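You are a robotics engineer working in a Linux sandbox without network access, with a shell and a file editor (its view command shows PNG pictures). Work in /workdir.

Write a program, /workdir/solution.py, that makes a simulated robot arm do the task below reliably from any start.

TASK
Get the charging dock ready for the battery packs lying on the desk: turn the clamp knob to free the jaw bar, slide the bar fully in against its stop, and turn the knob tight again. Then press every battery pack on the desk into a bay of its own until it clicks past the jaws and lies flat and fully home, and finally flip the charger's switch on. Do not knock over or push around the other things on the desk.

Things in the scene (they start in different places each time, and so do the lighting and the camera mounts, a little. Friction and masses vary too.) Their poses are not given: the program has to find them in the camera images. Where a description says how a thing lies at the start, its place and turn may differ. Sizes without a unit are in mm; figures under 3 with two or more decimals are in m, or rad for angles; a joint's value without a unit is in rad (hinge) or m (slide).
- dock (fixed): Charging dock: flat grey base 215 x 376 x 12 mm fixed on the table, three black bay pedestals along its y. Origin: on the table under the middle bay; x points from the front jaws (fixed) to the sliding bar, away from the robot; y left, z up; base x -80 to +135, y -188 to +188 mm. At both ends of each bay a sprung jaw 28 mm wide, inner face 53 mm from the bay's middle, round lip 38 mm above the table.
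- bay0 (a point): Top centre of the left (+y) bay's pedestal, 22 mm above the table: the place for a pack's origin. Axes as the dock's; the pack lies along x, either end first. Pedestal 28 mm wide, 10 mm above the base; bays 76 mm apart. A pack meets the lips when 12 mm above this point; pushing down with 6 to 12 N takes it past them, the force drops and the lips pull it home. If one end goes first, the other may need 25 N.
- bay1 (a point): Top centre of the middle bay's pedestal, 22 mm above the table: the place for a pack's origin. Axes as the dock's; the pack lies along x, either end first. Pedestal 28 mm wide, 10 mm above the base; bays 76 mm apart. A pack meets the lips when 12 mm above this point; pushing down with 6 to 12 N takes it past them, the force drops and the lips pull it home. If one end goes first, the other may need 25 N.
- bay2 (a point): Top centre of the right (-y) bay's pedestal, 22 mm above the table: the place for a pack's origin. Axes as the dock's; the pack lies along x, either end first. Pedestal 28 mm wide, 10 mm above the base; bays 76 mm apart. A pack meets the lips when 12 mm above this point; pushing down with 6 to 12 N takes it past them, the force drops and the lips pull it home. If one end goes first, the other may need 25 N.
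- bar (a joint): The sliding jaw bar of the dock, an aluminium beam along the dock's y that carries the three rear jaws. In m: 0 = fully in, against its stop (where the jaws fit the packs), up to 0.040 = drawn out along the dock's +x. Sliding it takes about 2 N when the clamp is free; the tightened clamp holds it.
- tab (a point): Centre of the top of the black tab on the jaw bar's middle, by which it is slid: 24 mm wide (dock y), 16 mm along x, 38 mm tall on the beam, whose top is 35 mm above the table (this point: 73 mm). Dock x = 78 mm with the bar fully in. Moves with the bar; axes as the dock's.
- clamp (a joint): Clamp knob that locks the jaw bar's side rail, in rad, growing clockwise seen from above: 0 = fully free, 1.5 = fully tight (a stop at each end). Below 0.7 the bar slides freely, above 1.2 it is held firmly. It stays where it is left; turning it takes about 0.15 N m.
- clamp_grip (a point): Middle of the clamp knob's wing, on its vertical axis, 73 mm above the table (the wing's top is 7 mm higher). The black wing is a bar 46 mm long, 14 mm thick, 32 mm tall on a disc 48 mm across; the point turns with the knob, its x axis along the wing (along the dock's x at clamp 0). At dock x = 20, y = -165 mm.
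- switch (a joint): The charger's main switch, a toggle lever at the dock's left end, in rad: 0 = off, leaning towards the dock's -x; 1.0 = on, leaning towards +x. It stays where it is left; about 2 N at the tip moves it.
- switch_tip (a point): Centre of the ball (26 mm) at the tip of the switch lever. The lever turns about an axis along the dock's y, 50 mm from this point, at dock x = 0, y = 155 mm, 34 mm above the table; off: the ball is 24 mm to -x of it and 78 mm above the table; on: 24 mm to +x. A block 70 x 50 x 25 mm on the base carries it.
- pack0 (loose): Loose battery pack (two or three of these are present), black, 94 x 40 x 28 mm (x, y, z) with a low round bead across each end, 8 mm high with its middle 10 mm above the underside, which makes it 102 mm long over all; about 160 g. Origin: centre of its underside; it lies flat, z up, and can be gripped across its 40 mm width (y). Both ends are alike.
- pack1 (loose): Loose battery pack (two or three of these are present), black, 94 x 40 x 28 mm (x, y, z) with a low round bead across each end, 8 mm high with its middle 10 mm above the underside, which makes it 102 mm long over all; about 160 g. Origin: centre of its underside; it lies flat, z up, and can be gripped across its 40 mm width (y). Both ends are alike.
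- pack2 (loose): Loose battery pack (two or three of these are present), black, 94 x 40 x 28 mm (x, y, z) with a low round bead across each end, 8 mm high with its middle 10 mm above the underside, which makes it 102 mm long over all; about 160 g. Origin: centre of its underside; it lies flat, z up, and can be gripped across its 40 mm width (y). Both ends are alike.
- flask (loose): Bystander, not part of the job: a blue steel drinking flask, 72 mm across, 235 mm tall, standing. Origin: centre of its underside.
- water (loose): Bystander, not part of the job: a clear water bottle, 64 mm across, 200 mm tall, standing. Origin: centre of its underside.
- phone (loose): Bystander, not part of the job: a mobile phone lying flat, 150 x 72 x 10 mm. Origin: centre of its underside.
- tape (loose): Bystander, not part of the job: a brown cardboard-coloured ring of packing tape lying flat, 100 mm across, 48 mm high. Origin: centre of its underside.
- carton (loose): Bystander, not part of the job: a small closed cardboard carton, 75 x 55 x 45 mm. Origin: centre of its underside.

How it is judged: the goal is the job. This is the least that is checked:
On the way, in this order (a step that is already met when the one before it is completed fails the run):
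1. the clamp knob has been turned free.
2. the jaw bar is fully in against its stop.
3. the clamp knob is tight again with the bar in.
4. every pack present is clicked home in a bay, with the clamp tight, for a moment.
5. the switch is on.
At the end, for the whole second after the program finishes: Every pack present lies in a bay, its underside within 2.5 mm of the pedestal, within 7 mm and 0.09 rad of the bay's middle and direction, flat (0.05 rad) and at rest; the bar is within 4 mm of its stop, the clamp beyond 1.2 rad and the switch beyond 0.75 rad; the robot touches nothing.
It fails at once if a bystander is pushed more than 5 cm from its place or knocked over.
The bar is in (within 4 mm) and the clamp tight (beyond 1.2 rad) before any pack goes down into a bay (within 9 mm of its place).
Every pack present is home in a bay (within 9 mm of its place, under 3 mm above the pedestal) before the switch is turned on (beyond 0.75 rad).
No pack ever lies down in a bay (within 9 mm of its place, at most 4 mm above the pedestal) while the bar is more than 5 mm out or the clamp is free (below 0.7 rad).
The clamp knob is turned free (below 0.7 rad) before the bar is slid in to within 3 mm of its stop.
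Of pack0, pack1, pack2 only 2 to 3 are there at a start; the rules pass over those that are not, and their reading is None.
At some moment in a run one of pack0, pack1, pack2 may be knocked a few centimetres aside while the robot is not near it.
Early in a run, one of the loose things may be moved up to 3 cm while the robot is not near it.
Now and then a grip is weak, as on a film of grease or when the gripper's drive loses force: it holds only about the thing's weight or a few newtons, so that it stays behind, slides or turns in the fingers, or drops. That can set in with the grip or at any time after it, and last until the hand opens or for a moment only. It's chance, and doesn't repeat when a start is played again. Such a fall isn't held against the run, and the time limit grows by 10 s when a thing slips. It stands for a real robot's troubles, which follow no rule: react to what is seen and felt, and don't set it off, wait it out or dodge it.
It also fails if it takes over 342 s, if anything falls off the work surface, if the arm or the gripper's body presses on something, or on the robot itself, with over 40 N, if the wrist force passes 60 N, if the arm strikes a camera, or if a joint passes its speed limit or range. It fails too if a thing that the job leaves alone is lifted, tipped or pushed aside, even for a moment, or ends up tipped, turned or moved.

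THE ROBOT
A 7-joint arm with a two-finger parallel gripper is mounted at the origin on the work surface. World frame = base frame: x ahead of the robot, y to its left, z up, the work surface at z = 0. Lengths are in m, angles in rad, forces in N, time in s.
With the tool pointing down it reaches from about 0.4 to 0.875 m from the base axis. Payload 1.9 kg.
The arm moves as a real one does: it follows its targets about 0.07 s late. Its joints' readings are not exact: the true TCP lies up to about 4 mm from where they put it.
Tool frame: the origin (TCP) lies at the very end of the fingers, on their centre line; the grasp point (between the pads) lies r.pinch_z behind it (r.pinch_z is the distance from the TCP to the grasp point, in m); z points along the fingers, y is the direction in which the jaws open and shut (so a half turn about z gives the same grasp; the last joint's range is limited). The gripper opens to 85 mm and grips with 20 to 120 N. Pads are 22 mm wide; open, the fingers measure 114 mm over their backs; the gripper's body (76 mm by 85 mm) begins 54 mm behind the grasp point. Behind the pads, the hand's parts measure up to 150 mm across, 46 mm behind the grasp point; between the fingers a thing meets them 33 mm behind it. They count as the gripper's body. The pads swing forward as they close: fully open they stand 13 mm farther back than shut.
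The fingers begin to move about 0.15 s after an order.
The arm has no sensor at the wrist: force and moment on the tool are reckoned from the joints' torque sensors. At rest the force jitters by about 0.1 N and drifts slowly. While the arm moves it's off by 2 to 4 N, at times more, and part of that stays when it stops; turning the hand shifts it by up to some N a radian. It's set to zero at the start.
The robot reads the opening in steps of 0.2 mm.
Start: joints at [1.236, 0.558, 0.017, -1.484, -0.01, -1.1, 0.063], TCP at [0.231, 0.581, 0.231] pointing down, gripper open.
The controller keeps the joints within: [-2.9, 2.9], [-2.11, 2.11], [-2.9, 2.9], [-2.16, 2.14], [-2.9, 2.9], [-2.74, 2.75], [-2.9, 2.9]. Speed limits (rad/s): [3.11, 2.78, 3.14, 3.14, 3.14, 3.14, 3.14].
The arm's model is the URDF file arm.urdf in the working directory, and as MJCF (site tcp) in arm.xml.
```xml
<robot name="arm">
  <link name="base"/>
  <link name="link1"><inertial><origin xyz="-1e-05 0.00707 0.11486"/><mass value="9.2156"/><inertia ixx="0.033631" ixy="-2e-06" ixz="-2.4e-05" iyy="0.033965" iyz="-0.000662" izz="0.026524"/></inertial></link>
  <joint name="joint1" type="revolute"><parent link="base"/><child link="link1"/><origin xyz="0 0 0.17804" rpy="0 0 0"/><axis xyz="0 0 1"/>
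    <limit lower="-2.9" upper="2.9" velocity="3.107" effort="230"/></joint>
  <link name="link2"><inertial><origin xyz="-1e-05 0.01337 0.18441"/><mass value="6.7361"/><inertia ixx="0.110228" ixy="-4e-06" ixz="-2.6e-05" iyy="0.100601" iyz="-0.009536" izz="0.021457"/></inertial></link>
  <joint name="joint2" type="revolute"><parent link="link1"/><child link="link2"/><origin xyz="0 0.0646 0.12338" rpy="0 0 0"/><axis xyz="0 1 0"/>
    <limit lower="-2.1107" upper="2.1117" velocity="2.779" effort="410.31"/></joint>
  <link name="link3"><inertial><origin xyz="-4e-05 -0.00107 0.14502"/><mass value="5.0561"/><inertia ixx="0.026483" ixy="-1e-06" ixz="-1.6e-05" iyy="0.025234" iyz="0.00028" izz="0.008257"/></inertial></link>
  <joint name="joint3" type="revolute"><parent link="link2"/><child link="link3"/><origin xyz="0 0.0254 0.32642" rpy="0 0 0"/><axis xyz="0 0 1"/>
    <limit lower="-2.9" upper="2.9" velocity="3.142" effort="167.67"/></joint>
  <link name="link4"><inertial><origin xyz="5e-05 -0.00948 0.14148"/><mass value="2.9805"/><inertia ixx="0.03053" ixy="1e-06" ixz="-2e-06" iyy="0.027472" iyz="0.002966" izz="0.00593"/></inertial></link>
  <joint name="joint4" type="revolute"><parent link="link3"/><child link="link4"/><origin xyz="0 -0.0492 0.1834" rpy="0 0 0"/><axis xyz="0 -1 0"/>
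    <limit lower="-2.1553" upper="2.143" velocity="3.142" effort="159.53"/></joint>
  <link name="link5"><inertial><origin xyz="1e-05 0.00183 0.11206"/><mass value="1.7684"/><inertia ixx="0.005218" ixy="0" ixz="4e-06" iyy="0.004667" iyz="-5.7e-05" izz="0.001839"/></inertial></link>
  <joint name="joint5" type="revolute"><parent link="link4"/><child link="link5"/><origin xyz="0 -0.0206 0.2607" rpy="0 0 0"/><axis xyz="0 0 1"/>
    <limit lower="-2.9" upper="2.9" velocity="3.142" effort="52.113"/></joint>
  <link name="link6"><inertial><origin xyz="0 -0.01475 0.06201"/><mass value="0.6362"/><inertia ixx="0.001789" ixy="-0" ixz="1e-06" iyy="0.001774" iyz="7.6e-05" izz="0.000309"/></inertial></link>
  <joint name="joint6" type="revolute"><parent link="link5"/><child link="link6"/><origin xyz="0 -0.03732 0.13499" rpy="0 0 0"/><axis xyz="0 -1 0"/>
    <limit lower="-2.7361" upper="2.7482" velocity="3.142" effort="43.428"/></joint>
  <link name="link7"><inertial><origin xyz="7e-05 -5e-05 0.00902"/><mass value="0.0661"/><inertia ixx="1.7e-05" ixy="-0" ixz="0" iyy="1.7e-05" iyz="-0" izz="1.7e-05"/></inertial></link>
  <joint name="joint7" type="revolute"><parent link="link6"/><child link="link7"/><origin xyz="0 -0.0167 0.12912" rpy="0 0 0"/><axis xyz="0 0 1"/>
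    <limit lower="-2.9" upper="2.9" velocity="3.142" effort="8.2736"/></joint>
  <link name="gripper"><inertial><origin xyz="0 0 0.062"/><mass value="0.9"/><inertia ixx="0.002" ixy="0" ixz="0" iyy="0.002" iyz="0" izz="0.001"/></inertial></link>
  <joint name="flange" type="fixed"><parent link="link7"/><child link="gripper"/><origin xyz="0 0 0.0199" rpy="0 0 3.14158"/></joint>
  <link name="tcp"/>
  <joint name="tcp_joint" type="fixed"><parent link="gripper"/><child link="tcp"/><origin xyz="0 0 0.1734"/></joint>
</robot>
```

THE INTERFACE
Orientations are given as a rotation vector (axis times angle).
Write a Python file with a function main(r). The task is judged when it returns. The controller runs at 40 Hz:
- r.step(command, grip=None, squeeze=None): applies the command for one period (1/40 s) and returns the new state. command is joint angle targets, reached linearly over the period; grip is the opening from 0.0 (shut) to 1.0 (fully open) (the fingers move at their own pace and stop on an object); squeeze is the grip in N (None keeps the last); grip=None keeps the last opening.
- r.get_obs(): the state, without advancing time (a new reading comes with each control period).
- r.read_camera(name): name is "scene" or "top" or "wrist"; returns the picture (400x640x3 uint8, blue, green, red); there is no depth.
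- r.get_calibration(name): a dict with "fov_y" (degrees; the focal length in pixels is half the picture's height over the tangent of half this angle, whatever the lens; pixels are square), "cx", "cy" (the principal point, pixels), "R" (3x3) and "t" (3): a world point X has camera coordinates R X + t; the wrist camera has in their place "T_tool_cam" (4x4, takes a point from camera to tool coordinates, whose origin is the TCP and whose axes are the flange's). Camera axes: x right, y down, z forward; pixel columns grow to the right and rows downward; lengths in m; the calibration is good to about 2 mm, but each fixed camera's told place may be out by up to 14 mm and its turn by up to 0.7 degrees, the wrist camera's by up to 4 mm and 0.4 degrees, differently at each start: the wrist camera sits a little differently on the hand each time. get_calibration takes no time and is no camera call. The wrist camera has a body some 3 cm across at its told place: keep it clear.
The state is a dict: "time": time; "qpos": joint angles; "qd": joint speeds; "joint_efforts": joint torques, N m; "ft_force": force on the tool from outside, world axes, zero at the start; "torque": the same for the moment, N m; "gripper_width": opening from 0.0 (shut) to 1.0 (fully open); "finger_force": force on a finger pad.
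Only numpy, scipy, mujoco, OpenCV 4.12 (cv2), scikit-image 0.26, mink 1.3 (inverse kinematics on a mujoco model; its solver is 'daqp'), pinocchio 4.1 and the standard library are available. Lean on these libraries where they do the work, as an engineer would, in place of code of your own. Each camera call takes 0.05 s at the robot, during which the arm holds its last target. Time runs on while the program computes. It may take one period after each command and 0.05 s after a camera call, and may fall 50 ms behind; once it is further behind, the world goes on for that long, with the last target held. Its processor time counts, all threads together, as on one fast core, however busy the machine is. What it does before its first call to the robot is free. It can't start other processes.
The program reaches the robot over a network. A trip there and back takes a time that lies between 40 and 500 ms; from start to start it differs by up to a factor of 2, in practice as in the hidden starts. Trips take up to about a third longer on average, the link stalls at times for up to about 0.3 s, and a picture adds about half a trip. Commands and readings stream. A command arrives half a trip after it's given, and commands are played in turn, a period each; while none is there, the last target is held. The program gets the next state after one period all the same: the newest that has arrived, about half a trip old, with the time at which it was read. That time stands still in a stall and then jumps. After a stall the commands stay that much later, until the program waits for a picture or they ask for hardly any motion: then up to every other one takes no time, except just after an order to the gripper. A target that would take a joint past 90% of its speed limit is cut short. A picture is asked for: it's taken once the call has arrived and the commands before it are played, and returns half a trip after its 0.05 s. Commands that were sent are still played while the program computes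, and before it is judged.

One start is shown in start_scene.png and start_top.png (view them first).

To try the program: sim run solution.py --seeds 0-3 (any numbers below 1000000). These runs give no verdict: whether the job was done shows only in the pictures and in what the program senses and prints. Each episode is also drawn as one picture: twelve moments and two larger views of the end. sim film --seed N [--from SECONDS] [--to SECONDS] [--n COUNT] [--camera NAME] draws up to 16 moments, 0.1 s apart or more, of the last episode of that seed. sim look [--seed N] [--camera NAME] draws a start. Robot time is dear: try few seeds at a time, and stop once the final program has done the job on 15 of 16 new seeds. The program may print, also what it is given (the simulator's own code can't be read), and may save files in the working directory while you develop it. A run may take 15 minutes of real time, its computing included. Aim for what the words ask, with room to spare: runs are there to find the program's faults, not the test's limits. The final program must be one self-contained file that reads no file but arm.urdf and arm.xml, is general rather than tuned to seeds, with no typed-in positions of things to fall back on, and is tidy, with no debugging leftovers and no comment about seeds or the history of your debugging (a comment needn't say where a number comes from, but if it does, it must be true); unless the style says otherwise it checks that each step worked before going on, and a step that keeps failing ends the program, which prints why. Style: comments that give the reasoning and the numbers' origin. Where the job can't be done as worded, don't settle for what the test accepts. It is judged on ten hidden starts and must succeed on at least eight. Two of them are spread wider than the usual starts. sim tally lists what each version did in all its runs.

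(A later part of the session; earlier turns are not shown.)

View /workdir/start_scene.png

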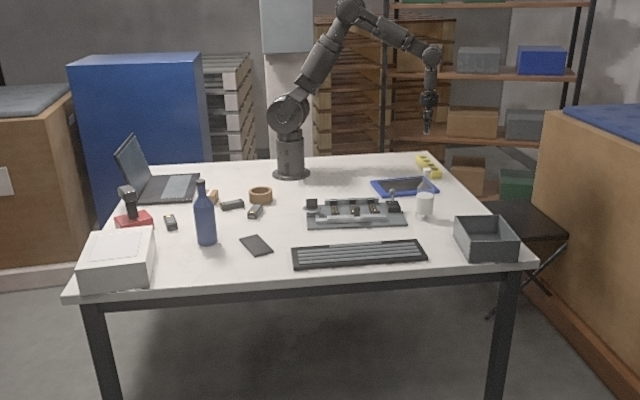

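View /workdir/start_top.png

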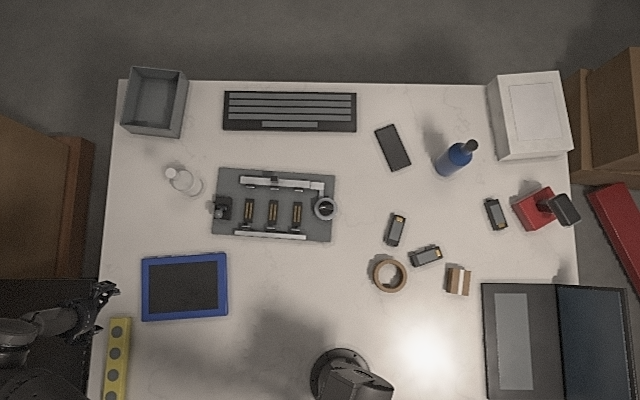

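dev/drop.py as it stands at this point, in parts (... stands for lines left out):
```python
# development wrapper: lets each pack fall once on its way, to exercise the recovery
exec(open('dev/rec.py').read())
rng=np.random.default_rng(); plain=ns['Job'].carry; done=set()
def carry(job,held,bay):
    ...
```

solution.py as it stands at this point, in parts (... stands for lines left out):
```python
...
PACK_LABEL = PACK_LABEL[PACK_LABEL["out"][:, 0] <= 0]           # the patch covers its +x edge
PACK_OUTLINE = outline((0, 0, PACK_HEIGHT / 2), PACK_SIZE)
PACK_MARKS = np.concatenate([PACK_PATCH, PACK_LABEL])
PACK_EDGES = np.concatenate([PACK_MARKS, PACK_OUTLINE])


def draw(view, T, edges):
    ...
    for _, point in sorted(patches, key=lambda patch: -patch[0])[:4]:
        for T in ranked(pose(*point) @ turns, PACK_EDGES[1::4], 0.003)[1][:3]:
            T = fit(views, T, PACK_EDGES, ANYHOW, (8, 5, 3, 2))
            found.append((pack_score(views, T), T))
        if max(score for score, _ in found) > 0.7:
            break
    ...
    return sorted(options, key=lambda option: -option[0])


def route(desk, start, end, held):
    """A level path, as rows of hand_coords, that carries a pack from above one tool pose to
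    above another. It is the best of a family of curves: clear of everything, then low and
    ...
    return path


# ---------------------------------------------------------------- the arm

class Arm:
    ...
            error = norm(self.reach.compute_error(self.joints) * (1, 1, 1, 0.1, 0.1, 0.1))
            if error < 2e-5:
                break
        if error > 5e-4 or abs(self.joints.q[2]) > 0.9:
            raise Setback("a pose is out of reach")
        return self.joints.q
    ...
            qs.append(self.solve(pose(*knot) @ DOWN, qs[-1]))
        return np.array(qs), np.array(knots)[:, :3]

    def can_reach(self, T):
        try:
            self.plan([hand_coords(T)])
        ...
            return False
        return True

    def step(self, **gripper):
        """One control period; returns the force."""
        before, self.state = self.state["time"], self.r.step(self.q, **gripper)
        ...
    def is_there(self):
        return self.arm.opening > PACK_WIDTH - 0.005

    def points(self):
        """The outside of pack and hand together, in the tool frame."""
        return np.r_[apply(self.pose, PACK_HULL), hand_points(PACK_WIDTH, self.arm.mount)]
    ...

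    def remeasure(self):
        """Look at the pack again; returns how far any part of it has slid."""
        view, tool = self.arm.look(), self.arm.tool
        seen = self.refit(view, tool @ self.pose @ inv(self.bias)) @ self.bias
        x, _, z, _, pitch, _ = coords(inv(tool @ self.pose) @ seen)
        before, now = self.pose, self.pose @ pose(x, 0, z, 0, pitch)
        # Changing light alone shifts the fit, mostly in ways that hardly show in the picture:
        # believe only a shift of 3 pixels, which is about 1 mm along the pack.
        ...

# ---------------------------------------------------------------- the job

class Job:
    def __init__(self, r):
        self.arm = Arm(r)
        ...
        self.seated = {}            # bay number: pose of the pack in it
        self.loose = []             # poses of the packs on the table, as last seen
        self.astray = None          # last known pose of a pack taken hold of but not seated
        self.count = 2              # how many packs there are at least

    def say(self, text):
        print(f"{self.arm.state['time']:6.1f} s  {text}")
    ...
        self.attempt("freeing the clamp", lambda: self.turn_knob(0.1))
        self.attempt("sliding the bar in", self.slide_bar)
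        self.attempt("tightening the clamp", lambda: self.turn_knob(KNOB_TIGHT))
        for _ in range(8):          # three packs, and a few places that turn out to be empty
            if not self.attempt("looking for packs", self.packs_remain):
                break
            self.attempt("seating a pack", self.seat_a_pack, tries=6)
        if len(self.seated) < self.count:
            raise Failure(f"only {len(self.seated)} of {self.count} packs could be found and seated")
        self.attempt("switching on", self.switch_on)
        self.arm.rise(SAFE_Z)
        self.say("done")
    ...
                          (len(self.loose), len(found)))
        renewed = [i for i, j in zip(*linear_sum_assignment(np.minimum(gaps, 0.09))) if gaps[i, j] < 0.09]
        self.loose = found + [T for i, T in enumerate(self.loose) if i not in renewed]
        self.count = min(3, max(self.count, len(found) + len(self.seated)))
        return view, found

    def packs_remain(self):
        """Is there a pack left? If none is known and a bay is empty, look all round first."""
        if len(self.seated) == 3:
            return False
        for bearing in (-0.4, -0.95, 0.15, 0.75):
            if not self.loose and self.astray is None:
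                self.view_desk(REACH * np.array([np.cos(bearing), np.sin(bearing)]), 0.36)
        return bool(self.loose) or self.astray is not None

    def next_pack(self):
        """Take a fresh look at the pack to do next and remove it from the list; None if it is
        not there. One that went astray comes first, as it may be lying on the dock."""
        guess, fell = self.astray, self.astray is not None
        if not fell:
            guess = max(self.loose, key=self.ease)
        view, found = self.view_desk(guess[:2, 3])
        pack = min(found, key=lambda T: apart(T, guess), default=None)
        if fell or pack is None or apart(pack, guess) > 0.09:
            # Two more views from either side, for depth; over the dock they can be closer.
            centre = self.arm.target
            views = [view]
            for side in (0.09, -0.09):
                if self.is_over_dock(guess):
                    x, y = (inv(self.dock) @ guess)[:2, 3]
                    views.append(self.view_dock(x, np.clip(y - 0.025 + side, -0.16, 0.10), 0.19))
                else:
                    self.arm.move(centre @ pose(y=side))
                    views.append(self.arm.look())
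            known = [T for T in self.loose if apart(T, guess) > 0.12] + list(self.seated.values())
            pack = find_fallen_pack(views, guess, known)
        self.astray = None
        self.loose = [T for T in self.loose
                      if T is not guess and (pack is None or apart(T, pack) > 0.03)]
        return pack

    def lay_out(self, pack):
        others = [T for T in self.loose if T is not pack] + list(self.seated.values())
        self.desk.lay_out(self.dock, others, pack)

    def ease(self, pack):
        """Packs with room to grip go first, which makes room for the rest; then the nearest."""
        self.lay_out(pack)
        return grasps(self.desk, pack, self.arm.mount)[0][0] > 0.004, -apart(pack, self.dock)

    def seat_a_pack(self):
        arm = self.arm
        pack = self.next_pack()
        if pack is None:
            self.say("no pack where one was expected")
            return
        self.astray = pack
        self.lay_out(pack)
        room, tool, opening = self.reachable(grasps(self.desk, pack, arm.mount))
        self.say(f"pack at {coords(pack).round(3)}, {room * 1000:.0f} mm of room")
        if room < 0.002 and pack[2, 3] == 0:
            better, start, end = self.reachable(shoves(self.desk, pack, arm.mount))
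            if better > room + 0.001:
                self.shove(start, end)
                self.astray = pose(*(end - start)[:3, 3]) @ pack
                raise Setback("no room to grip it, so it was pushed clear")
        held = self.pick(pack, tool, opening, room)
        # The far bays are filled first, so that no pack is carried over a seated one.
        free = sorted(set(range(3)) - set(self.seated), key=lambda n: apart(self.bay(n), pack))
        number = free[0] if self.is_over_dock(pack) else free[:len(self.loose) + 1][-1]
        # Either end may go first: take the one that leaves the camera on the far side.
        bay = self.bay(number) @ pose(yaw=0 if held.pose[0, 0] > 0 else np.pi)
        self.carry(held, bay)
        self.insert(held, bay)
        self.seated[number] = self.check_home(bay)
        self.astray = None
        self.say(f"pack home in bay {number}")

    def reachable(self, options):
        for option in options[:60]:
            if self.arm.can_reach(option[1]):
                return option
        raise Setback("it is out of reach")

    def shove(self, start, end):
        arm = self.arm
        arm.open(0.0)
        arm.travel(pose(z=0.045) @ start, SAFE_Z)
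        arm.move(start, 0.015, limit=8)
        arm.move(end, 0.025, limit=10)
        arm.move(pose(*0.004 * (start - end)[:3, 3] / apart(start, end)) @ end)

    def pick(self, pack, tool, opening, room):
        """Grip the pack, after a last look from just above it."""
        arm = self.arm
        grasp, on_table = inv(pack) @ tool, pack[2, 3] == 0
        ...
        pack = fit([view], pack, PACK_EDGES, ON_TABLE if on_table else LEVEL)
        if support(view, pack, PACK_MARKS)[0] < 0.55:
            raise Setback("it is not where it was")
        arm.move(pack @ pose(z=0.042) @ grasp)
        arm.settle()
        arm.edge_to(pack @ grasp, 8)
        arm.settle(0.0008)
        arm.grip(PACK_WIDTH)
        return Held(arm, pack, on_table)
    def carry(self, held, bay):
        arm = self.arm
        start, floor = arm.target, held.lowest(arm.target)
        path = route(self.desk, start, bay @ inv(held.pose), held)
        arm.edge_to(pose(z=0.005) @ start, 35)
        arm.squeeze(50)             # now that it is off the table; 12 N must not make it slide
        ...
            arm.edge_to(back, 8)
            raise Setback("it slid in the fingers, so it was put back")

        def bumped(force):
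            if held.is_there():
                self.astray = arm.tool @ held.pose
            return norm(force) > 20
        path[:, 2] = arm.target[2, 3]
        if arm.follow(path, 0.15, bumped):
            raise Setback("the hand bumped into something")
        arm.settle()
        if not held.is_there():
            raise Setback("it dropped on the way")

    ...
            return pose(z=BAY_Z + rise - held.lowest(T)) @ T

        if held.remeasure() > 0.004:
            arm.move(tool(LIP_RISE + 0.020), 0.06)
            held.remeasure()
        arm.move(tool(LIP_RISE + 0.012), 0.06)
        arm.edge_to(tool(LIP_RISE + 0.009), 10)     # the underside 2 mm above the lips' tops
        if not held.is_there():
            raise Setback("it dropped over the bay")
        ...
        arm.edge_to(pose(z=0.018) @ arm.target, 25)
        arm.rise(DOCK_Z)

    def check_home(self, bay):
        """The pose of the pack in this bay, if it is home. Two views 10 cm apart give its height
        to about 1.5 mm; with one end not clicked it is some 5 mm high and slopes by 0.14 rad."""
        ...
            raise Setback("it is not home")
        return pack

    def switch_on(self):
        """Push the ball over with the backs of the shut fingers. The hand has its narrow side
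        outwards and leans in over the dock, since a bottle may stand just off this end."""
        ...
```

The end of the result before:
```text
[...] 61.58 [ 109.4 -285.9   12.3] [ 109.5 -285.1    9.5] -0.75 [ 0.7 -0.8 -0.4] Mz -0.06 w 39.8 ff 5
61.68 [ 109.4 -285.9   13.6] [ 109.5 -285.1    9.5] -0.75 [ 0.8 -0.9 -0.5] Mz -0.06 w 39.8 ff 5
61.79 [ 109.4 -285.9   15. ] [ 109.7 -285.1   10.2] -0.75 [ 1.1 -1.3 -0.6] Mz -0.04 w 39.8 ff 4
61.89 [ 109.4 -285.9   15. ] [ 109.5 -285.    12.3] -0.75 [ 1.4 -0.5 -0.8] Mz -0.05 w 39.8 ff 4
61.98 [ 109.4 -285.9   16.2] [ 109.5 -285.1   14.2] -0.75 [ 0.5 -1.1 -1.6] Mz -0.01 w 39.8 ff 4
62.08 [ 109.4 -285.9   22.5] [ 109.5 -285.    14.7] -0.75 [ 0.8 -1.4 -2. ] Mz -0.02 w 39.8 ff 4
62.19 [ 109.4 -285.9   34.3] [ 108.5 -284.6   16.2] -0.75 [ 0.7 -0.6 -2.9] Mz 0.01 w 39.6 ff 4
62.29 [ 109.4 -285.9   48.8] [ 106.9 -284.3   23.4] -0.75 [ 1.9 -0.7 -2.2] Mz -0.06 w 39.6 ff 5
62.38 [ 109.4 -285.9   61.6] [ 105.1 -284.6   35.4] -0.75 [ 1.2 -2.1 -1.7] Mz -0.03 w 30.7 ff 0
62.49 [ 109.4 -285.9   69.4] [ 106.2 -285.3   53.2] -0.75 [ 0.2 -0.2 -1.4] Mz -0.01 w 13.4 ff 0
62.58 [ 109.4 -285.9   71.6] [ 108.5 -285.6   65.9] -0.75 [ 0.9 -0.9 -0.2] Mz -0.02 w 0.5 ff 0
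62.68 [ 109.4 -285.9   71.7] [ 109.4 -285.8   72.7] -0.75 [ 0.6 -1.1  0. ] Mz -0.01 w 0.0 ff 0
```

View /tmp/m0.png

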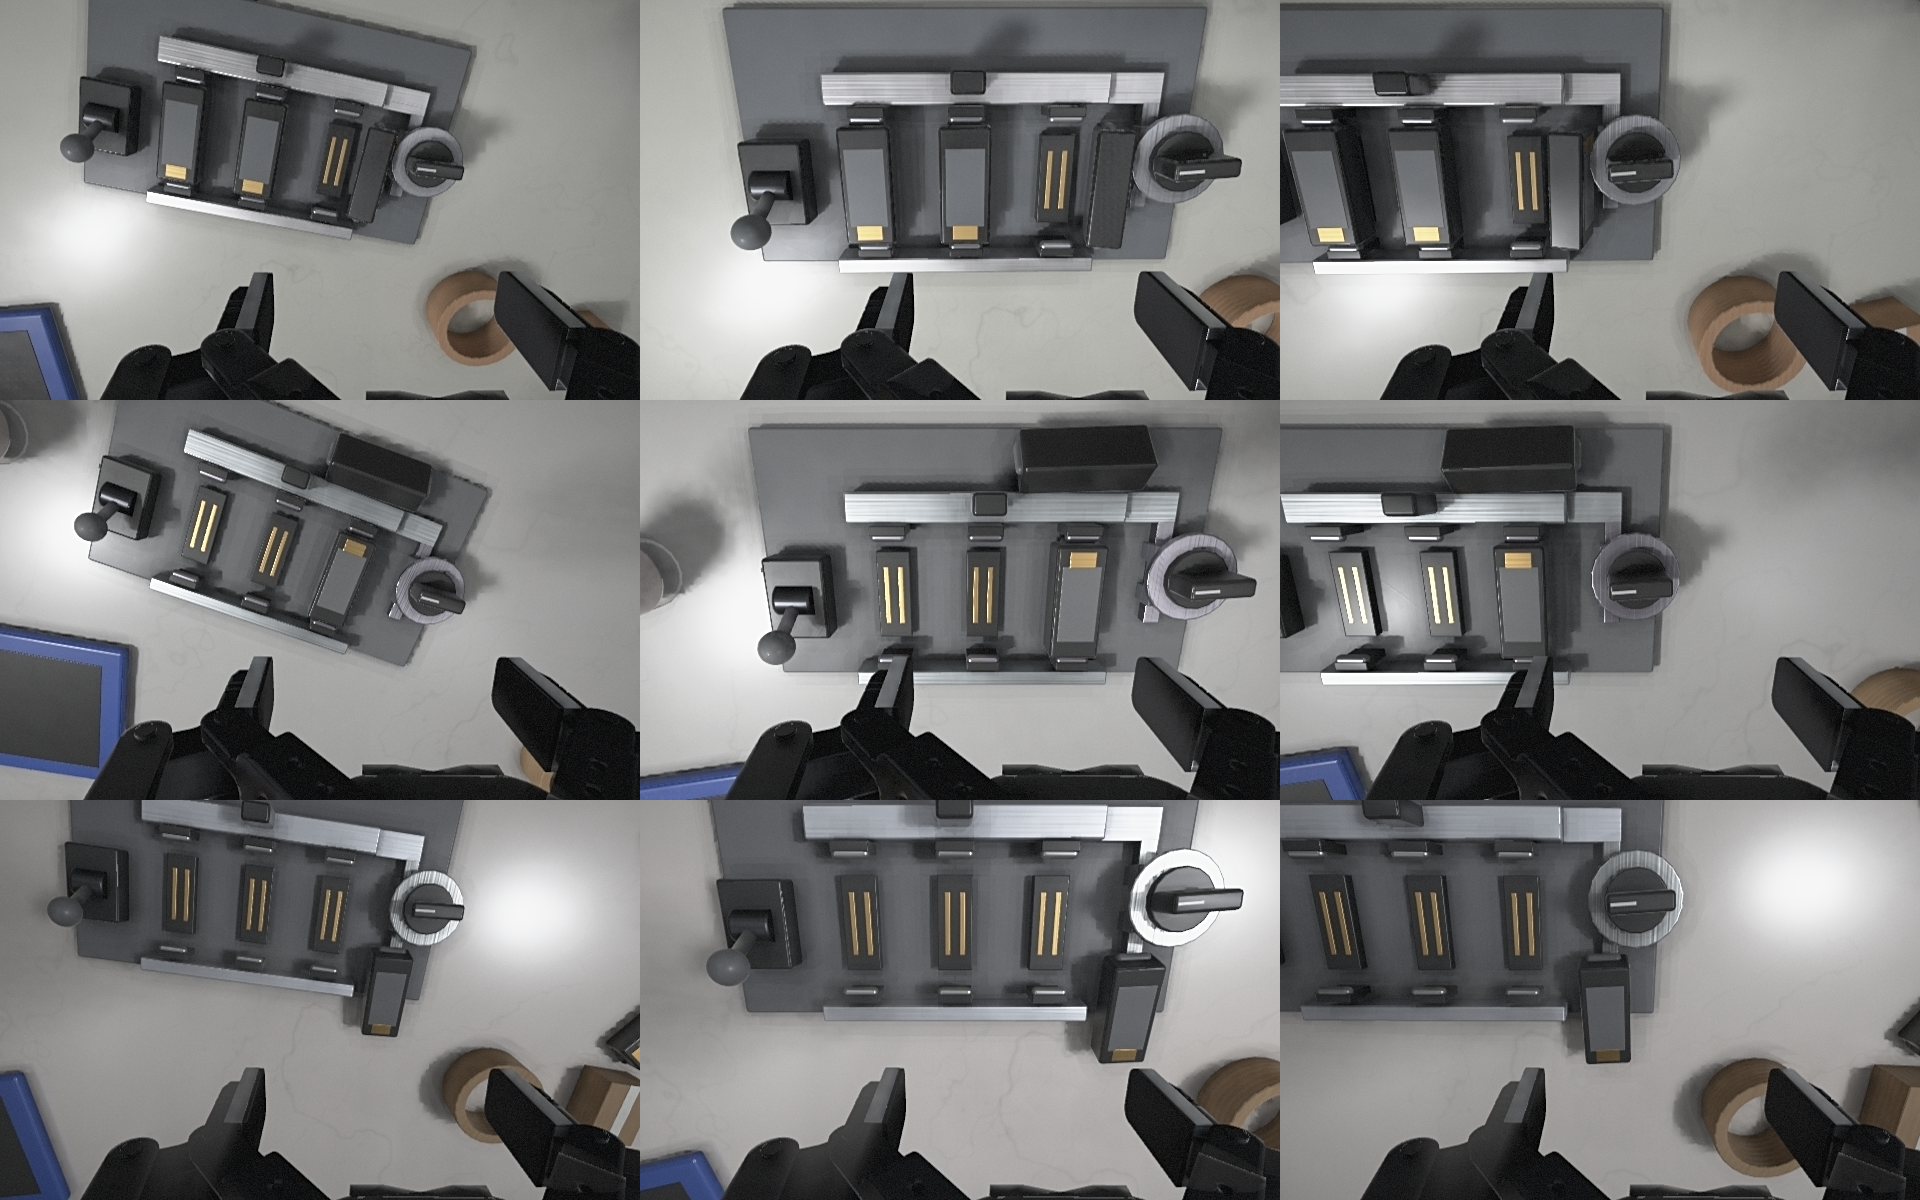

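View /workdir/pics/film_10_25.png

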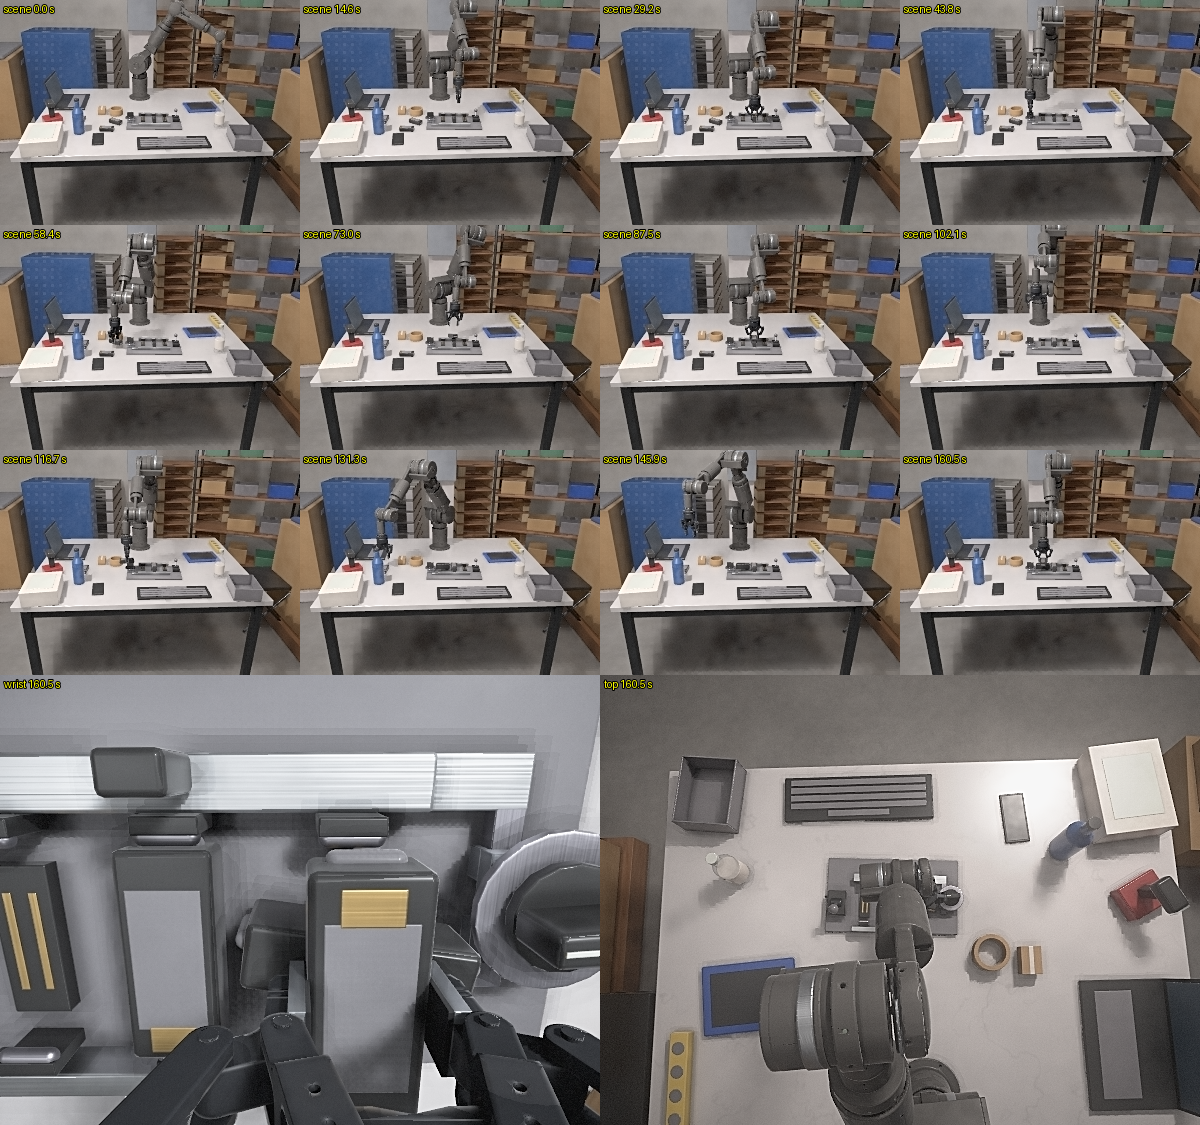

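```bash
cd /workdir; python - <<'E'
exec(open('dev/ed.py').read())
# reach
rep("        if error > 5e-4 or abs(self.joints.q[2]) > 0.9:","        if error > 5e-4 or abs(self.joints.q[2]) > 1.0:")
between("    def can_reach(","    def step(self",'''    def can_reach(self, poses):
        """Can the arm pass through these poses, with something to spare at the elbow?"""
        try:
            qs, _ = self.plan([hand_coords(T) for T in poses])
        except Setback:
            return False
        return np.abs(qs[:, 2]).max() < 0.6

''')
# route -> routes
between("def route(","# ---------------------------------------------------------------- the arm",'''def routes(desk, start, end, held):
    """Level paths, as rows of hand_coords, that carry a pack from above one tool pose to above
    another, best first: clear of everything, then low and over bare table, so that a pack
    that slips hits nothing and lands the right way up."""
    a, b = hand_coords(start), hand_coords(end)
    load, points = apply(held.pose, PACK_HULL), held.points()
    hang = max(T[2, 3] - held.lowest(T) for T in (start, end))
    s = np.linspace(0, 1, 31)[:, None]
    options = []
    for height in (0.062, 0.100, 0.255):    # 12 to 20 mm over the seated packs, knob, flask
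        # The curves bow by (dx, dy) / 2, and the hand turns early, evenly or late.
        for dx, dy, turn in itertools.product((-0.24, -0.16, -0.08, 0, 0.1), (-0.1, 0, 0.1),
                                              (1 - (1 - s) ** 2, s, s ** 3)):
            path = a + turn * (b - a)
            path[:, :2] = a[:2] + s * (b - a)[:2] + 2 * s * (1 - s) * (dx, dy)
            path[:, 2] = max(height + hang, a[2] + 0.02)
            tools = pose(*path.T) @ DOWN
            room = desk.clearance(apply(tools, points)).min(1)
            below = desk.clearance(apply(tools, load) * (1, 1, 0)).min(1)
            steps = norm(np.diff(path[:, :2], axis=0), axis=1)
            crowding = np.sum(np.clip(1 - room / 0.02, 0, None) ** 3)
            options.append((steps @ (1 + 2 * (below[1:] < 0.01)) + 10 * height + crowding, path))
        options.sort(key=lambda option: option[0])
        if options[0][0] < 10 * height + 1:
            break
    return [path for _, path in options]


''')
rep('''            found.append((pack_score(views, T), T))''','''            # Among the dock's black parts the outline is faint; then the marks must do.
            found.append((max(pack_score(views, T), pack_score(views, T, MARKS_ONLY) - 0.2), T))''')
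rep("PACK_EDGES = np.concatenate([PACK_MARKS, PACK_OUTLINE])","PACK_EDGES = np.concatenate([PACK_MARKS, PACK_OUTLINE])\nMARKS_ONLY = (PACK_PATCH, PACK_LABEL)")
rep("        self.count = 2              # how many packs there are at least\n","")
rep("        self.count = min(3, max(self.count, len(found) + len(self.seated)))\n","")
between("        for _ in range(8):   ","        self.attempt(\"switching",'''        for _ in range(7):          # three packs, and a few false alarms
            if not self.attempt("looking for packs", self.packs_remain):
                break
            self.attempt("seating a pack", self.seat_a_pack, tries=6)
        if len(self.seated) < 2 or len(self.seated) < 3 and self.loose:
            raise Failure(f"only {len(self.seated)} of the packs could be found and seated")
''')
between("    def packs_remain","    def lay_out(self, pack)",'''    def packs_remain(self):
        """Is there a pack left to seat? Before saying no, look all round if a bay is empty,
        and see that the seated packs are still in place."""
        for bearing in (-0.4, -0.95, 0.15, 0.75):
            if len(self.seated) < 3 and not self.loose:
                self.view_desk(REACH * np.array([np.cos(bearing), np.sin(bearing)]), 0.36)
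        if len(self.seated) < 3 and self.loose:
            return True
        view = self.view_dock(-0.02, -0.025, 0.16)
        for number, pack in self.seated.items():
            now = fit([view], pack, PACK_MARKS, LEVEL)
            if pack_score([view], now, MARKS_ONLY) < 0.5 or apart(now, pack) > 0.003:
                self.astray = self.seated.pop(number)
                return True
        return False

    def next_pack(self):
        """Take a fresh look at the pack to do next and take it off the list; None if there is
        none after all. One that went astray comes first, as it may be lying on the dock."""
        strayed, before = self.astray is not None, self.loose
        guess = self.astray if strayed else max(self.loose, key=self.ease)
        known = [T for T in before if T is not guess] + list(self.seated.values())
        view, found = self.view_desk(guess[:2, 3])
        found = [T for T in found if all(apart(T, other) > 0.03 for other in known)]
        pack = min(found, key=lambda T: apart(T, guess), default=None)
        if strayed or pack is None or apart(pack, guess) > 0.09:
            fallen = find_fallen_pack([view] + self.side_views(guess), guess, known)
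            if fallen is not None or len(self.loose) == len(before):
                pack = fallen       # otherwise it is the one newly seen, farther off
        if pack is None and strayed:
            # Going on without it would risk setting the next pack down on top of it.
            raise Setback("the pack is not to be found label up")
        self.loose = [T for T in self.loose
                      if T is not guess and (pack is None or apart(T, pack) > 0.03)]
        return pack

    def side_views(self, place):
        """Two views from either side of a place, for depth. Over the dock they can be closer."""
        if self.is_over_dock(place):
            x, y = (inv(self.dock) @ place)[:2, 3]
            return [self.view_dock(x, np.clip(y + side, -0.16, 0.10), 0.19) for side in (0.06, -0.11)]
        centre, views = self.arm.target, []
        for side in (0.09, -0.09):
            self.arm.move(centre @ pose(y=side))
            views.append(self.arm.look())
        return views

''')
between("        self.astray = pack\n        self.lay_out","    def shove(",'''        self.astray = pack
        # The far bays are filled first, so that no pack is carried over a seated one.
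        free = sorted(set(range(3)) - set(self.seated), key=lambda n: apart(self.bay(n), pack))
        number = free[0] if self.is_over_dock(pack) else free[:len(self.loose) + 1][-1]
        bay = self.bay(number)
        if not is_home(pack, bay):
            held = self.pick(pack, *self.choose_grasp(pack, bay))
            bay = end_first(bay, held.pose)
            self.carry(held, bay)
            self.insert(held, bay)
            pack = self.pack_in(bay)
            if not is_home(pack, bay):
                raise Setback("it is not home")
        self.seated[number], self.astray = pack, None
        self.say(f"pack home in bay {number}")

    def choose_grasp(self, pack, bay):
        """The best grasp (tool pose in the pack's frame, opening) with which the arm reaches
        both the pack and the bay. If there is no room for the fingers, make some."""
        arm = self.arm
        self.lay_out(pack)
        for room, tool, opening in grasps(self.desk, pack, arm.mount)[:120]:
            grasp = inv(pack) @ tool
            hover, placed = hover_over(pack, grasp), end_first(bay, grasp) @ grasp
            if arm.can_reach([at_height(hover, SAFE_Z), hover, tool, placed]):
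                break
        else:
            raise Setback("it is out of reach")
        self.say(f"pack at {coords(pack).round(3)}, {room * 1000:.0f} mm of room")
        if room < 0.002 and is_on_table(pack):
            for better, start, end in shoves(self.desk, pack, arm.mount):
                if better > room + 0.001 and arm.can_reach([at_height(start, SAFE_Z), start, end]):
                    self.astray = pose(*(end - start)[:3, 3]) @ pack
                    self.shove(start, end)
                    raise Setback("there was no room to grip it, so it was pushed clear")
        return grasp, opening

''')
rep("        arm.move(start, 0.015, limit=8)\n","        arm.settle()\n        arm.edge_to(start, 8)\n")
between("    def pick(self","        arm.move(pack @ pose(z=0.042)",'''    def pick(self, pack, grasp, opening):
        """Grip the pack, after a last look from just above it."""
        arm = self.arm
        on_table = is_on_table(pack)
        arm.open(opening, wait=False)
        arm.travel(hover_over(pack, grasp), SAFE_Z)
        view = arm.look()
        pack = fit([view], pack, PACK_EDGES, ON_TABLE if on_table else LEVEL)
        if max(support(view, pack, edges)[0] for edges in (PACK_MARKS, PACK_EDGES)) < 0.55:
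            raise Setback("it is not where it was")
''')
between("        path = route(","        def bumped",'''        for path in routes(self.desk, start, bay @ inv(held.pose), held):
            if arm.can_reach(pose(*path[::3].T) @ DOWN):
                break
        else:
            raise Setback("there is no way to the bay within reach")
        arm.edge_to(pose(z=0.005) @ start, 35)
        if held.is_weak():
            arm.edge_to(pose(z=0.001) @ start, 8)
            raise Setback("the grip is weak, so it was let go")
        arm.squeeze(50)             # now that it is off the table; 12 N must not make it slide
        if self.desk.clearance(apply(start, held.points())).min() < 0.012:
            arm.edge_to(at_height(start, min(start[2, 3] + 0.045, path[0, 2])), 25)
        arm.rise(path[0, 2], 0.08)
        slid = held.remeasure()
        if not held.is_there():
            raise Setback("it slipped out as it was lifted")
        if slid > 0.006 or held.is_weak():
            back = pose(z=max(0, floor - held.lowest(start)) + 0.002) @ start
            arm.edge_to(back, 8)
            raise Setback("it is not held firmly, so it was put back")

''')
rep('''        path[:, 2] = arm.target[2, 3]
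''','')
rep('''    def points(self):''','''    def is_weak(self):
        """A sound grip reads 21 N or more, a failing one read 4 to 11 N (measured)."""
        return self.arm.state["finger_force"] < 14

    def points(self):''')
rep('''        view, tool = self.arm.look(), self.arm.tool
''','''        view, tool = self.arm.look(), self.arm.tool
        if not self.is_there():
            return 0.0
''')
rep("        arm.move(tool(LIP_RISE + 0.012), 0.06)\n","")
rep("            arm.move(tool(LIP_RISE + 0.020), 0.06)","            arm.move(tool(LIP_RISE + 0.025), 0.04)")
between("    def check_home","    def switch_on",'''    def pack_in(self, bay):
        """The pose of the pack just put into this bay. The fit starts from each way it can be
        lying: home, on the lips, or with either end up."""
        self.arm.open(FULL_OPEN, wait=False)
        middle = (inv(self.dock) @ bay)[1, 3] + self.arm.mount[1, 3]
        views = [self.view_dock(-0.02, middle + side, DOCK_Z) for side in (0.05, -0.05)]
        ways = bay @ pose(z=np.array([0, 1, 0.5, 0.5]) * LIP_RISE, pitch=[0, 0, 0.14, -0.14])
        pack = max((fit(views, T, PACK_MARKS, ANYHOW * (1, 1, 1, 1, 1, 0.2)) for T in ways),
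                   key=lambda T: pack_score(views, T, MARKS_ONLY))
        self.say(f"DEBUG home {coords(inv(bay) @ pack).round(4)} {pack_score(views, pack, MARKS_ONLY):.2f}")
        if pack_score(views, pack, MARKS_ONLY) < 0.55:
            raise Setback("it is not to be seen in the bay")
        return pack

''')
rep('''class Job:''','''def is_on_table(pack):
    return pack[2, 3] == 0          # as set by flat_on_table()


def is_home(pack, bay):
    """Two views 10 cm apart give a pack's height to about 1.5 mm and its slope to 0.05 rad
    (measured). With one end not clicked it is some 5 mm high and slopes by 0.14 rad."""
    x, y, z, turn, pitch, _ = coords(inv(bay) @ pack)
    return np.hypot(x, y) < 0.005 and z < 0.003 and abs(np.sin(turn)) < 0.06 and abs(pitch) < 0.085


def hover_over(pack, grasp):
    """The tool pose for the last look: all of the pack in view, the neighbours below the tips."""
    return pose(z=0.04) @ pack @ pose(z=0.035) @ grasp


def end_first(bay, grasp):
    """A pack's place in the bay, whichever way round leaves the camera on the far side."""
    return bay @ pose(yaw=0 if grasp[0, 0] > 0 else np.pi)


class Job:''')
save()
E
cat > dev/drop2.py <<'E'
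# development wrapper: forces a shove on the first pack, a release on the lips, and a drop on the way
exec(open('dev/rec.py').read())
J=ns['Job']; st={'shove':0,'lips':0,'drop':0}
g0=ns['grasps']; cg=J.choose_grasp
def choose(job,pack,bay):
    if st['shove']: return cg(job,pack,bay)
    st['shove']=1
    def once(*a):
        ns['grasps']=g0; return [(-0.004,)+o[1:] for o in g0(*a)]
    ns['grasps']=once; return cg(job,pack,bay)
J.choose_grasp=choose
A=ns['Arm']; p0=A.press
def press(arm,T,speed,limit,rest=None):
    if limit==19 and not st['lips']: st['lips']=1; print('RELEASE on lips'); arm.open(0.042)
    return p0(arm,T,speed,limit,rest)
A.press=press
plain=J.carry
def carry(job,held,bay):
    R=job.arm.r
    if len(job.seated)!=1 or st['drop']: return plain(job,held,bay)
    D=np.linalg.inv(job.dock); y=np.random.default_rng().uniform((D@job.arm.target)[1,3]+.01,-0.19); k0={'k':0}
    def step(q,**k):
        if k0['k']==0 and (D@job.arm.target)[1,3]>y: k0['k']=1; k=dict(grip=0.5); st['drop']=1; print('DROP at',round(y,3))
        elif k0['k']:
            k0['k']+=1
            if k0['k']==10: k=dict(grip=0.0)
        return Rec.step(R,q,**k)
    R.step=step
    try: return plain(job,held,bay)
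    finally: del R.step
J.carry=carry
E
time sim run dev/drop2.py --seeds 6,28,34,43
```

```text
seed 6: ran (238.69 s, 4.33 s of it while the program computed)
  peaks (forces smoothed over 0.04 s; joint_speed as a share of its limit): {'wrist_N': 40.18, 'joint_speed': 0.58}
  printed:
      13.1 s  dock at [ 0.4526  0.0844 -0.0535], fit 0.39 px
      22.8 s  clamp at 0.08 rad
      34.8 s  bar at 0.2 mm
      44.6 s  clamp at 1.53 rad
      47.9 s  pack at [ 0.403 -0.17   0.     2.352  0.     0.   ], -4 mm of room
      58.7 s  seating a pack: there was no room to grip it, so it was pushed clear
      67.3 s  pack at [ 0.385 -0.151  0.     2.354  0.     0.   ], 10 mm of room
    DEBUG slid 4.3 [ 0.0016 -0.0034 -0.0273] [0.89] 57
    DEBUG slid 2.9 [ 0.002  -0.0022 -0.0377] [0.84] 57
    RELEASE on lips
      98.8 s  DEBUG home [-0.0001 -0.0004  0.0043  0.0007  0.12   -0.0032] 0.89
      98.8 s  seating a pack: it is not home
     104.8 s  pack at [0.456 0.159 0.026 3.094 0.104 0.056], 6 mm of room
    DEBUG slid 3.7 [-0.0008 -0.0009  0.0522] [0.89] 58
    DEBUG slid 0.2 [-0.0001  0.0002  0.0009] [0.89] 58
     134.5 s  DEBUG home [-0.0006 -0.0031  0.0006  0.0048  0.03   -0.0036] 0.89
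     134.5 s  pack home in bay 0
     137.4 s  pack at [ 0.531 -0.269  0.     2.084  0.     0.   ], 75 mm of room
    DEBUG slid 0.4 [-0.0002  0.0001  0.0053] [0.84] 57
    DROP at -0.262
     152.0 s  seating a pack: it dropped on the way
     159.4 s  pack at [ 0.363 -0.146  0.     2.582  0.     0.   ], 12 mm of room
    DEBUG slid 1.0 [ 0.0003 -0.0007 -0.0014] [0.85] 57
    DEBUG slid 1.3 [ 0.0003 -0.0005 -0.0083] [0.89] 57
     189.9 s  DEBUG home [-0.0012 -0.0008  0.0008 -0.0054  0.0312 -0.0018] 0.89
     189.9 s  pack home in bay 1
     193.9 s  pack at [ 0.585 -0.371  0.     0.345  0.     0.   ], 27 mm of room
    DEBUG slid 0.5 [ 0.0003  0.     -0.0042] [0.93] 52
    DEBUG slid 1.0 [-0.0005 -0.0008  0.0031] [0.93] 52
     224.1 s  DEBUG home [ 0.0012  0.0003  0.0004  0.0002 -0.0414  0.0005] 0.89
     224.1 s  pack home in bay 2
     236.2 s  switch at 1.01 rad
     237.1 s  done
    dev/rec_5185.pkl
seed 28: ran (216.82 s, 4.97 s of it while the program computed)
  peaks (forces smoothed over 0.04 s; joint_speed as a share of its limit): {'wrist_N': 27.94, 'joint_speed': 0.58}
  printed:
      13.1 s  dock at [ 0.5442  0.1242 -0.1918], fit 0.34 px
      22.9 s  clamp at 0.08 rad
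      35.3 s  bar at -0.0 mm
      44.6 s  clamp at 1.51 rad
      47.9 s  pack at [ 0.406 -0.261  0.     1.341  0.     0.   ], -4 mm of room
      58.0 s  seating a pack: there was no room to grip it, so it was pushed clear
      65.9 s  pack at [ 0.413 -0.236  0.     1.33   0.     0.   ], 14 mm of room
    DEBUG slid 1.0 [-0.0007  0.0002  0.0125] [0.91] 57
    DEBUG slid 2.1 [-0.0007 -0.0003  0.0117] [0.87] 57
    RELEASE on lips
      98.8 s  DEBUG home [-0.0023  0.0003  0.0105 -0.001   0.0751  0.0007] 0.89
      98.8 s  seating a pack: it is not home
     104.4 s  pack at [0.546 0.124 0.032 2.95  0.059 0.004], 60 mm of room
    DEBUG slid 0.7 [-0.0003 -0.0001  0.0039] [0.87] 59
    DEBUG slid 0.6 [-0.0003  0.      0.0035] [0.87] 59
     134.8 s  DEBUG home [-0.0011 -0.0008  0.0005 -0.0065  0.0205  0.0004] 0.89
     134.8 s  pack home in bay 1
     138.0 s  pack at [ 0.635 -0.331  0.    -3.053  0.     0.   ], 22 mm of room
    DEBUG slid 0.5 [-0.0001 -0.0001 -0.0029] [0.87] 57
    DROP at -0.411
     156.3 s  seating a pack: it dropped on the way
     162.4 s  pack at [ 0.58  -0.278  0.    -3.062  0.     0.   ], 97 mm of room
    DEBUG slid 0.3 [ 0.0001 -0.0002 -0.0028] [0.87] 57
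    DEBUG slid 0.4 [-0.0001  0.     -0.0003] [0.87] 57
     191.0 s  DEBUG home [-0.0006  0.0001  0.0004 -0.0041  0.0279  0.0009] 0.89
     191.0 s  pack home in bay 2
     214.4 s  switch at 0.99 rad
     215.3 s  done
    dev/rec_6308.pkl
seed 34: ran (290.92 s, 7.46 s of it while the program computed)
  peaks (forces smoothed over 0.04 s; joint_speed as a share of its limit): {'wrist_N': 30.77, 'joint_speed': 0.58}
  printed:
      13.7 s  dock at [0.4584 0.1288 0.0567], fit 0.37 px
      24.1 s  clamp at 0.08 rad
      38.8 s  bar at 0.2 mm
      48.4 s  clamp at 1.54 rad
      51.8 s  pack at [ 0.445 -0.265  0.    -0.481  0.     0.   ], -4 mm of room
      60.6 s  seating a pack: there was no room to grip it, so it was pushed clear
      68.6 s  pack at [ 0.469 -0.276  0.    -0.481  0.     0.   ], 41 mm of room
    DEBUG slid 1.0 [ 0.0001 -0.0004 -0.0065] [0.93] 57
    DEBUG slid 1.0 [-0.0006 -0.001   0.0054] [0.93] 57
    RELEASE on lips
     100.5 s  DEBUG home [ 0.0019 -0.0001  0.0117  0.0004 -0.0563 -0.0001] 0.89
     100.5 s  seating a pack: it is not home
     106.2 s  pack at [ 0.46   0.129  0.034  0.061 -0.03   0.   ], 62 mm of room
    DEBUG slid 0.2 [-0.      0.0001  0.0014] [0.91] 18
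    DEBUG slid 0.1 [-0.     -0.      0.0006] [0.91] 18
     136.9 s  DEBUG home [ 0.0009  0.0004  0.0049  0.0007 -0.1496  0.0007] 0.89
     136.9 s  seating a pack: it is not home
     143.0 s  pack at [ 0.459  0.13   0.026  0.059 -0.145  0.007], 34 mm of room
    DEBUG slid 0.4 [ 0.0001 -0.0002 -0.0035] [0.91] 56
    DEBUG slid 0.1 [ 0.     -0.     -0.0008] [0.91] 56
     171.2 s  DEBUG home [ 0.0009  0.0003 -0.0002  0.0071 -0.0368  0.0004] 0.89
     171.2 s  pack home in bay 1
     175.0 s  pack at [ 0.592 -0.259  0.     0.067  0.     0.   ], 157 mm of room
    DEBUG slid 0.6 [ 0.     -0.0003 -0.0006] [0.93] 57
    DROP at -0.196
     191.5 s  seating a pack: it dropped on the way
     198.3 s  pack at [ 0.485  0.008  0.039  0.308 -0.282 -0.944], -9 mm of room
    DEBUG slid 1.8 [-0.0005  0.0005  0.0084] [0.65] 48
    DEBUG slid 6.8 [-0.0036  0.0012  0.0975] [0.67] 48
    DEBUG slid 0.2 [-0.0002 -0.0001  0.0055] [0.67] 48
     221.5 s  the pack met more than the lips' force
     227.7 s  DEBUG home [-0.0029 -0.001  -0.0015  0.0294 -0.0372  0.0141] 0.20
     227.7 s  seating a pack: it is not to be seen in the bay
     233.8 s  pack at [ 0.492  0.053  0.035  0.102 -0.312  0.039], 7 mm of room
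    DEBUG slid 0.3 [-0.     -0.0002  0.001 ] [0.91] 56
    DEBUG slid 0.7 [-0.0006 -0.0003  0.0142] [0.91] 56
     264.1 s  DEBUG home [ 0.0008 -0.0004 -0.0001 -0.0001 -0.0353  0.0007] 0.89
     264.1 s  pack home in bay 2
     288.4 s  switch at 1.00 rad
     289.3 s  done
    dev/rec_1808.pkl
seed 43: ran (183.29 s, 9.07 s of it while the program computed)
  peaks (forces smoothed over 0.04 s; joint_speed as a share of its limit): {'wrist_N': 24.8, 'joint_speed': 0.58}
  printed:
      13.0 s  dock at [0.5812 0.1362 0.1312], fit 0.34 px
      23.4 s  clamp at 0.13 rad
      35.4 s  bar at 0.2 mm
      44.9 s  clamp at 1.46 rad
      48.2 s  pack at [ 0.698 -0.12   0.     0.19   0.     0.   ], -4 mm of room
      56.5 s  seating a pack: there was no room to grip it, so it was pushed clear
      63.5 s  pack at [ 0.723 -0.113  0.     0.206  0.     0.   ], 33 mm of room
    DEBUG slid 5.5 [ 0.0003 -0.0027  0.0018] [0.93] 53
    DEBUG slid 0.3 [-0.0002 -0.0002  0.0034] [0.93] 53
    RELEASE on lips
      97.0 s  DEBUG home [ 0.0029 -0.0013  0.0096  0.0005 -0.0929 -0.0251] 0.89
      97.0 s  seating a pack: it is not home
     103.8 s  pack at [ 0.574  0.21   0.03   0.132 -0.078 -0.041], 9 mm of room
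    DEBUG slid 0.5 [ 0.0003  0.0002 -0.0022] [0.91] 55
    DEBUG slid 0.5 [ 0.0002  0.0002 -0.0008] [0.91] 55
     132.7 s  DEBUG home [ 0.0009  0.0009 -0.0005  0.001  -0.0452 -0.0081] 0.89
     132.7 s  pack home in bay 0
     135.7 s  pack at [ 0.574 -0.212  0.    -0.584  0.     0.   ], 64 mm of room
    DEBUG slid 0.7 [ 0.0001 -0.0003 -0.0039] [0.93] 57
    DROP at -0.241
     149.2 s  seating a pack: it dropped on the way
     155.7 s  seating a pack: the pack is not to be found label up
     161.8 s  seating a pack: the pack is not to be found label up
     168.3 s  seating a pack: the pack is not to be found label up
     174.3 s  seating a pack: the pack is not to be found label up
     180.8 s  seating a pack: the pack is not to be found label up
    Traceback (most recent call last):
      File "<string>", line 14, in main
      File "solution.py", line 983, in run
        self.attempt("seating a pack", self.seat_a_pack, tries=6)
        ~~~~~~~~~~~~^^^^^^^^^^^^^^^^^^^^^^^^^^^^^^^^^^^^^^^^^^^^^
      File "solution.py", line 945, in attempt
        raise Failure(f"{what} went wrong {tries} times")
    Failure: seating a pack went wrong 6 times
    
    dev/rec_5312.pkl
seed 6 drawn, picture: /workdir/pics/film_14_6.png
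seed 28 drawn, picture: /workdir/pics/film_14_28.png
seed 34 drawn, picture: /workdir/pics/film_14_34.png
seed 43 drawn, picture: /workdir/pics/film_14_43.png
4 run

real	8m44.231s
user	0m0.034s
sys	0m0.005s
```

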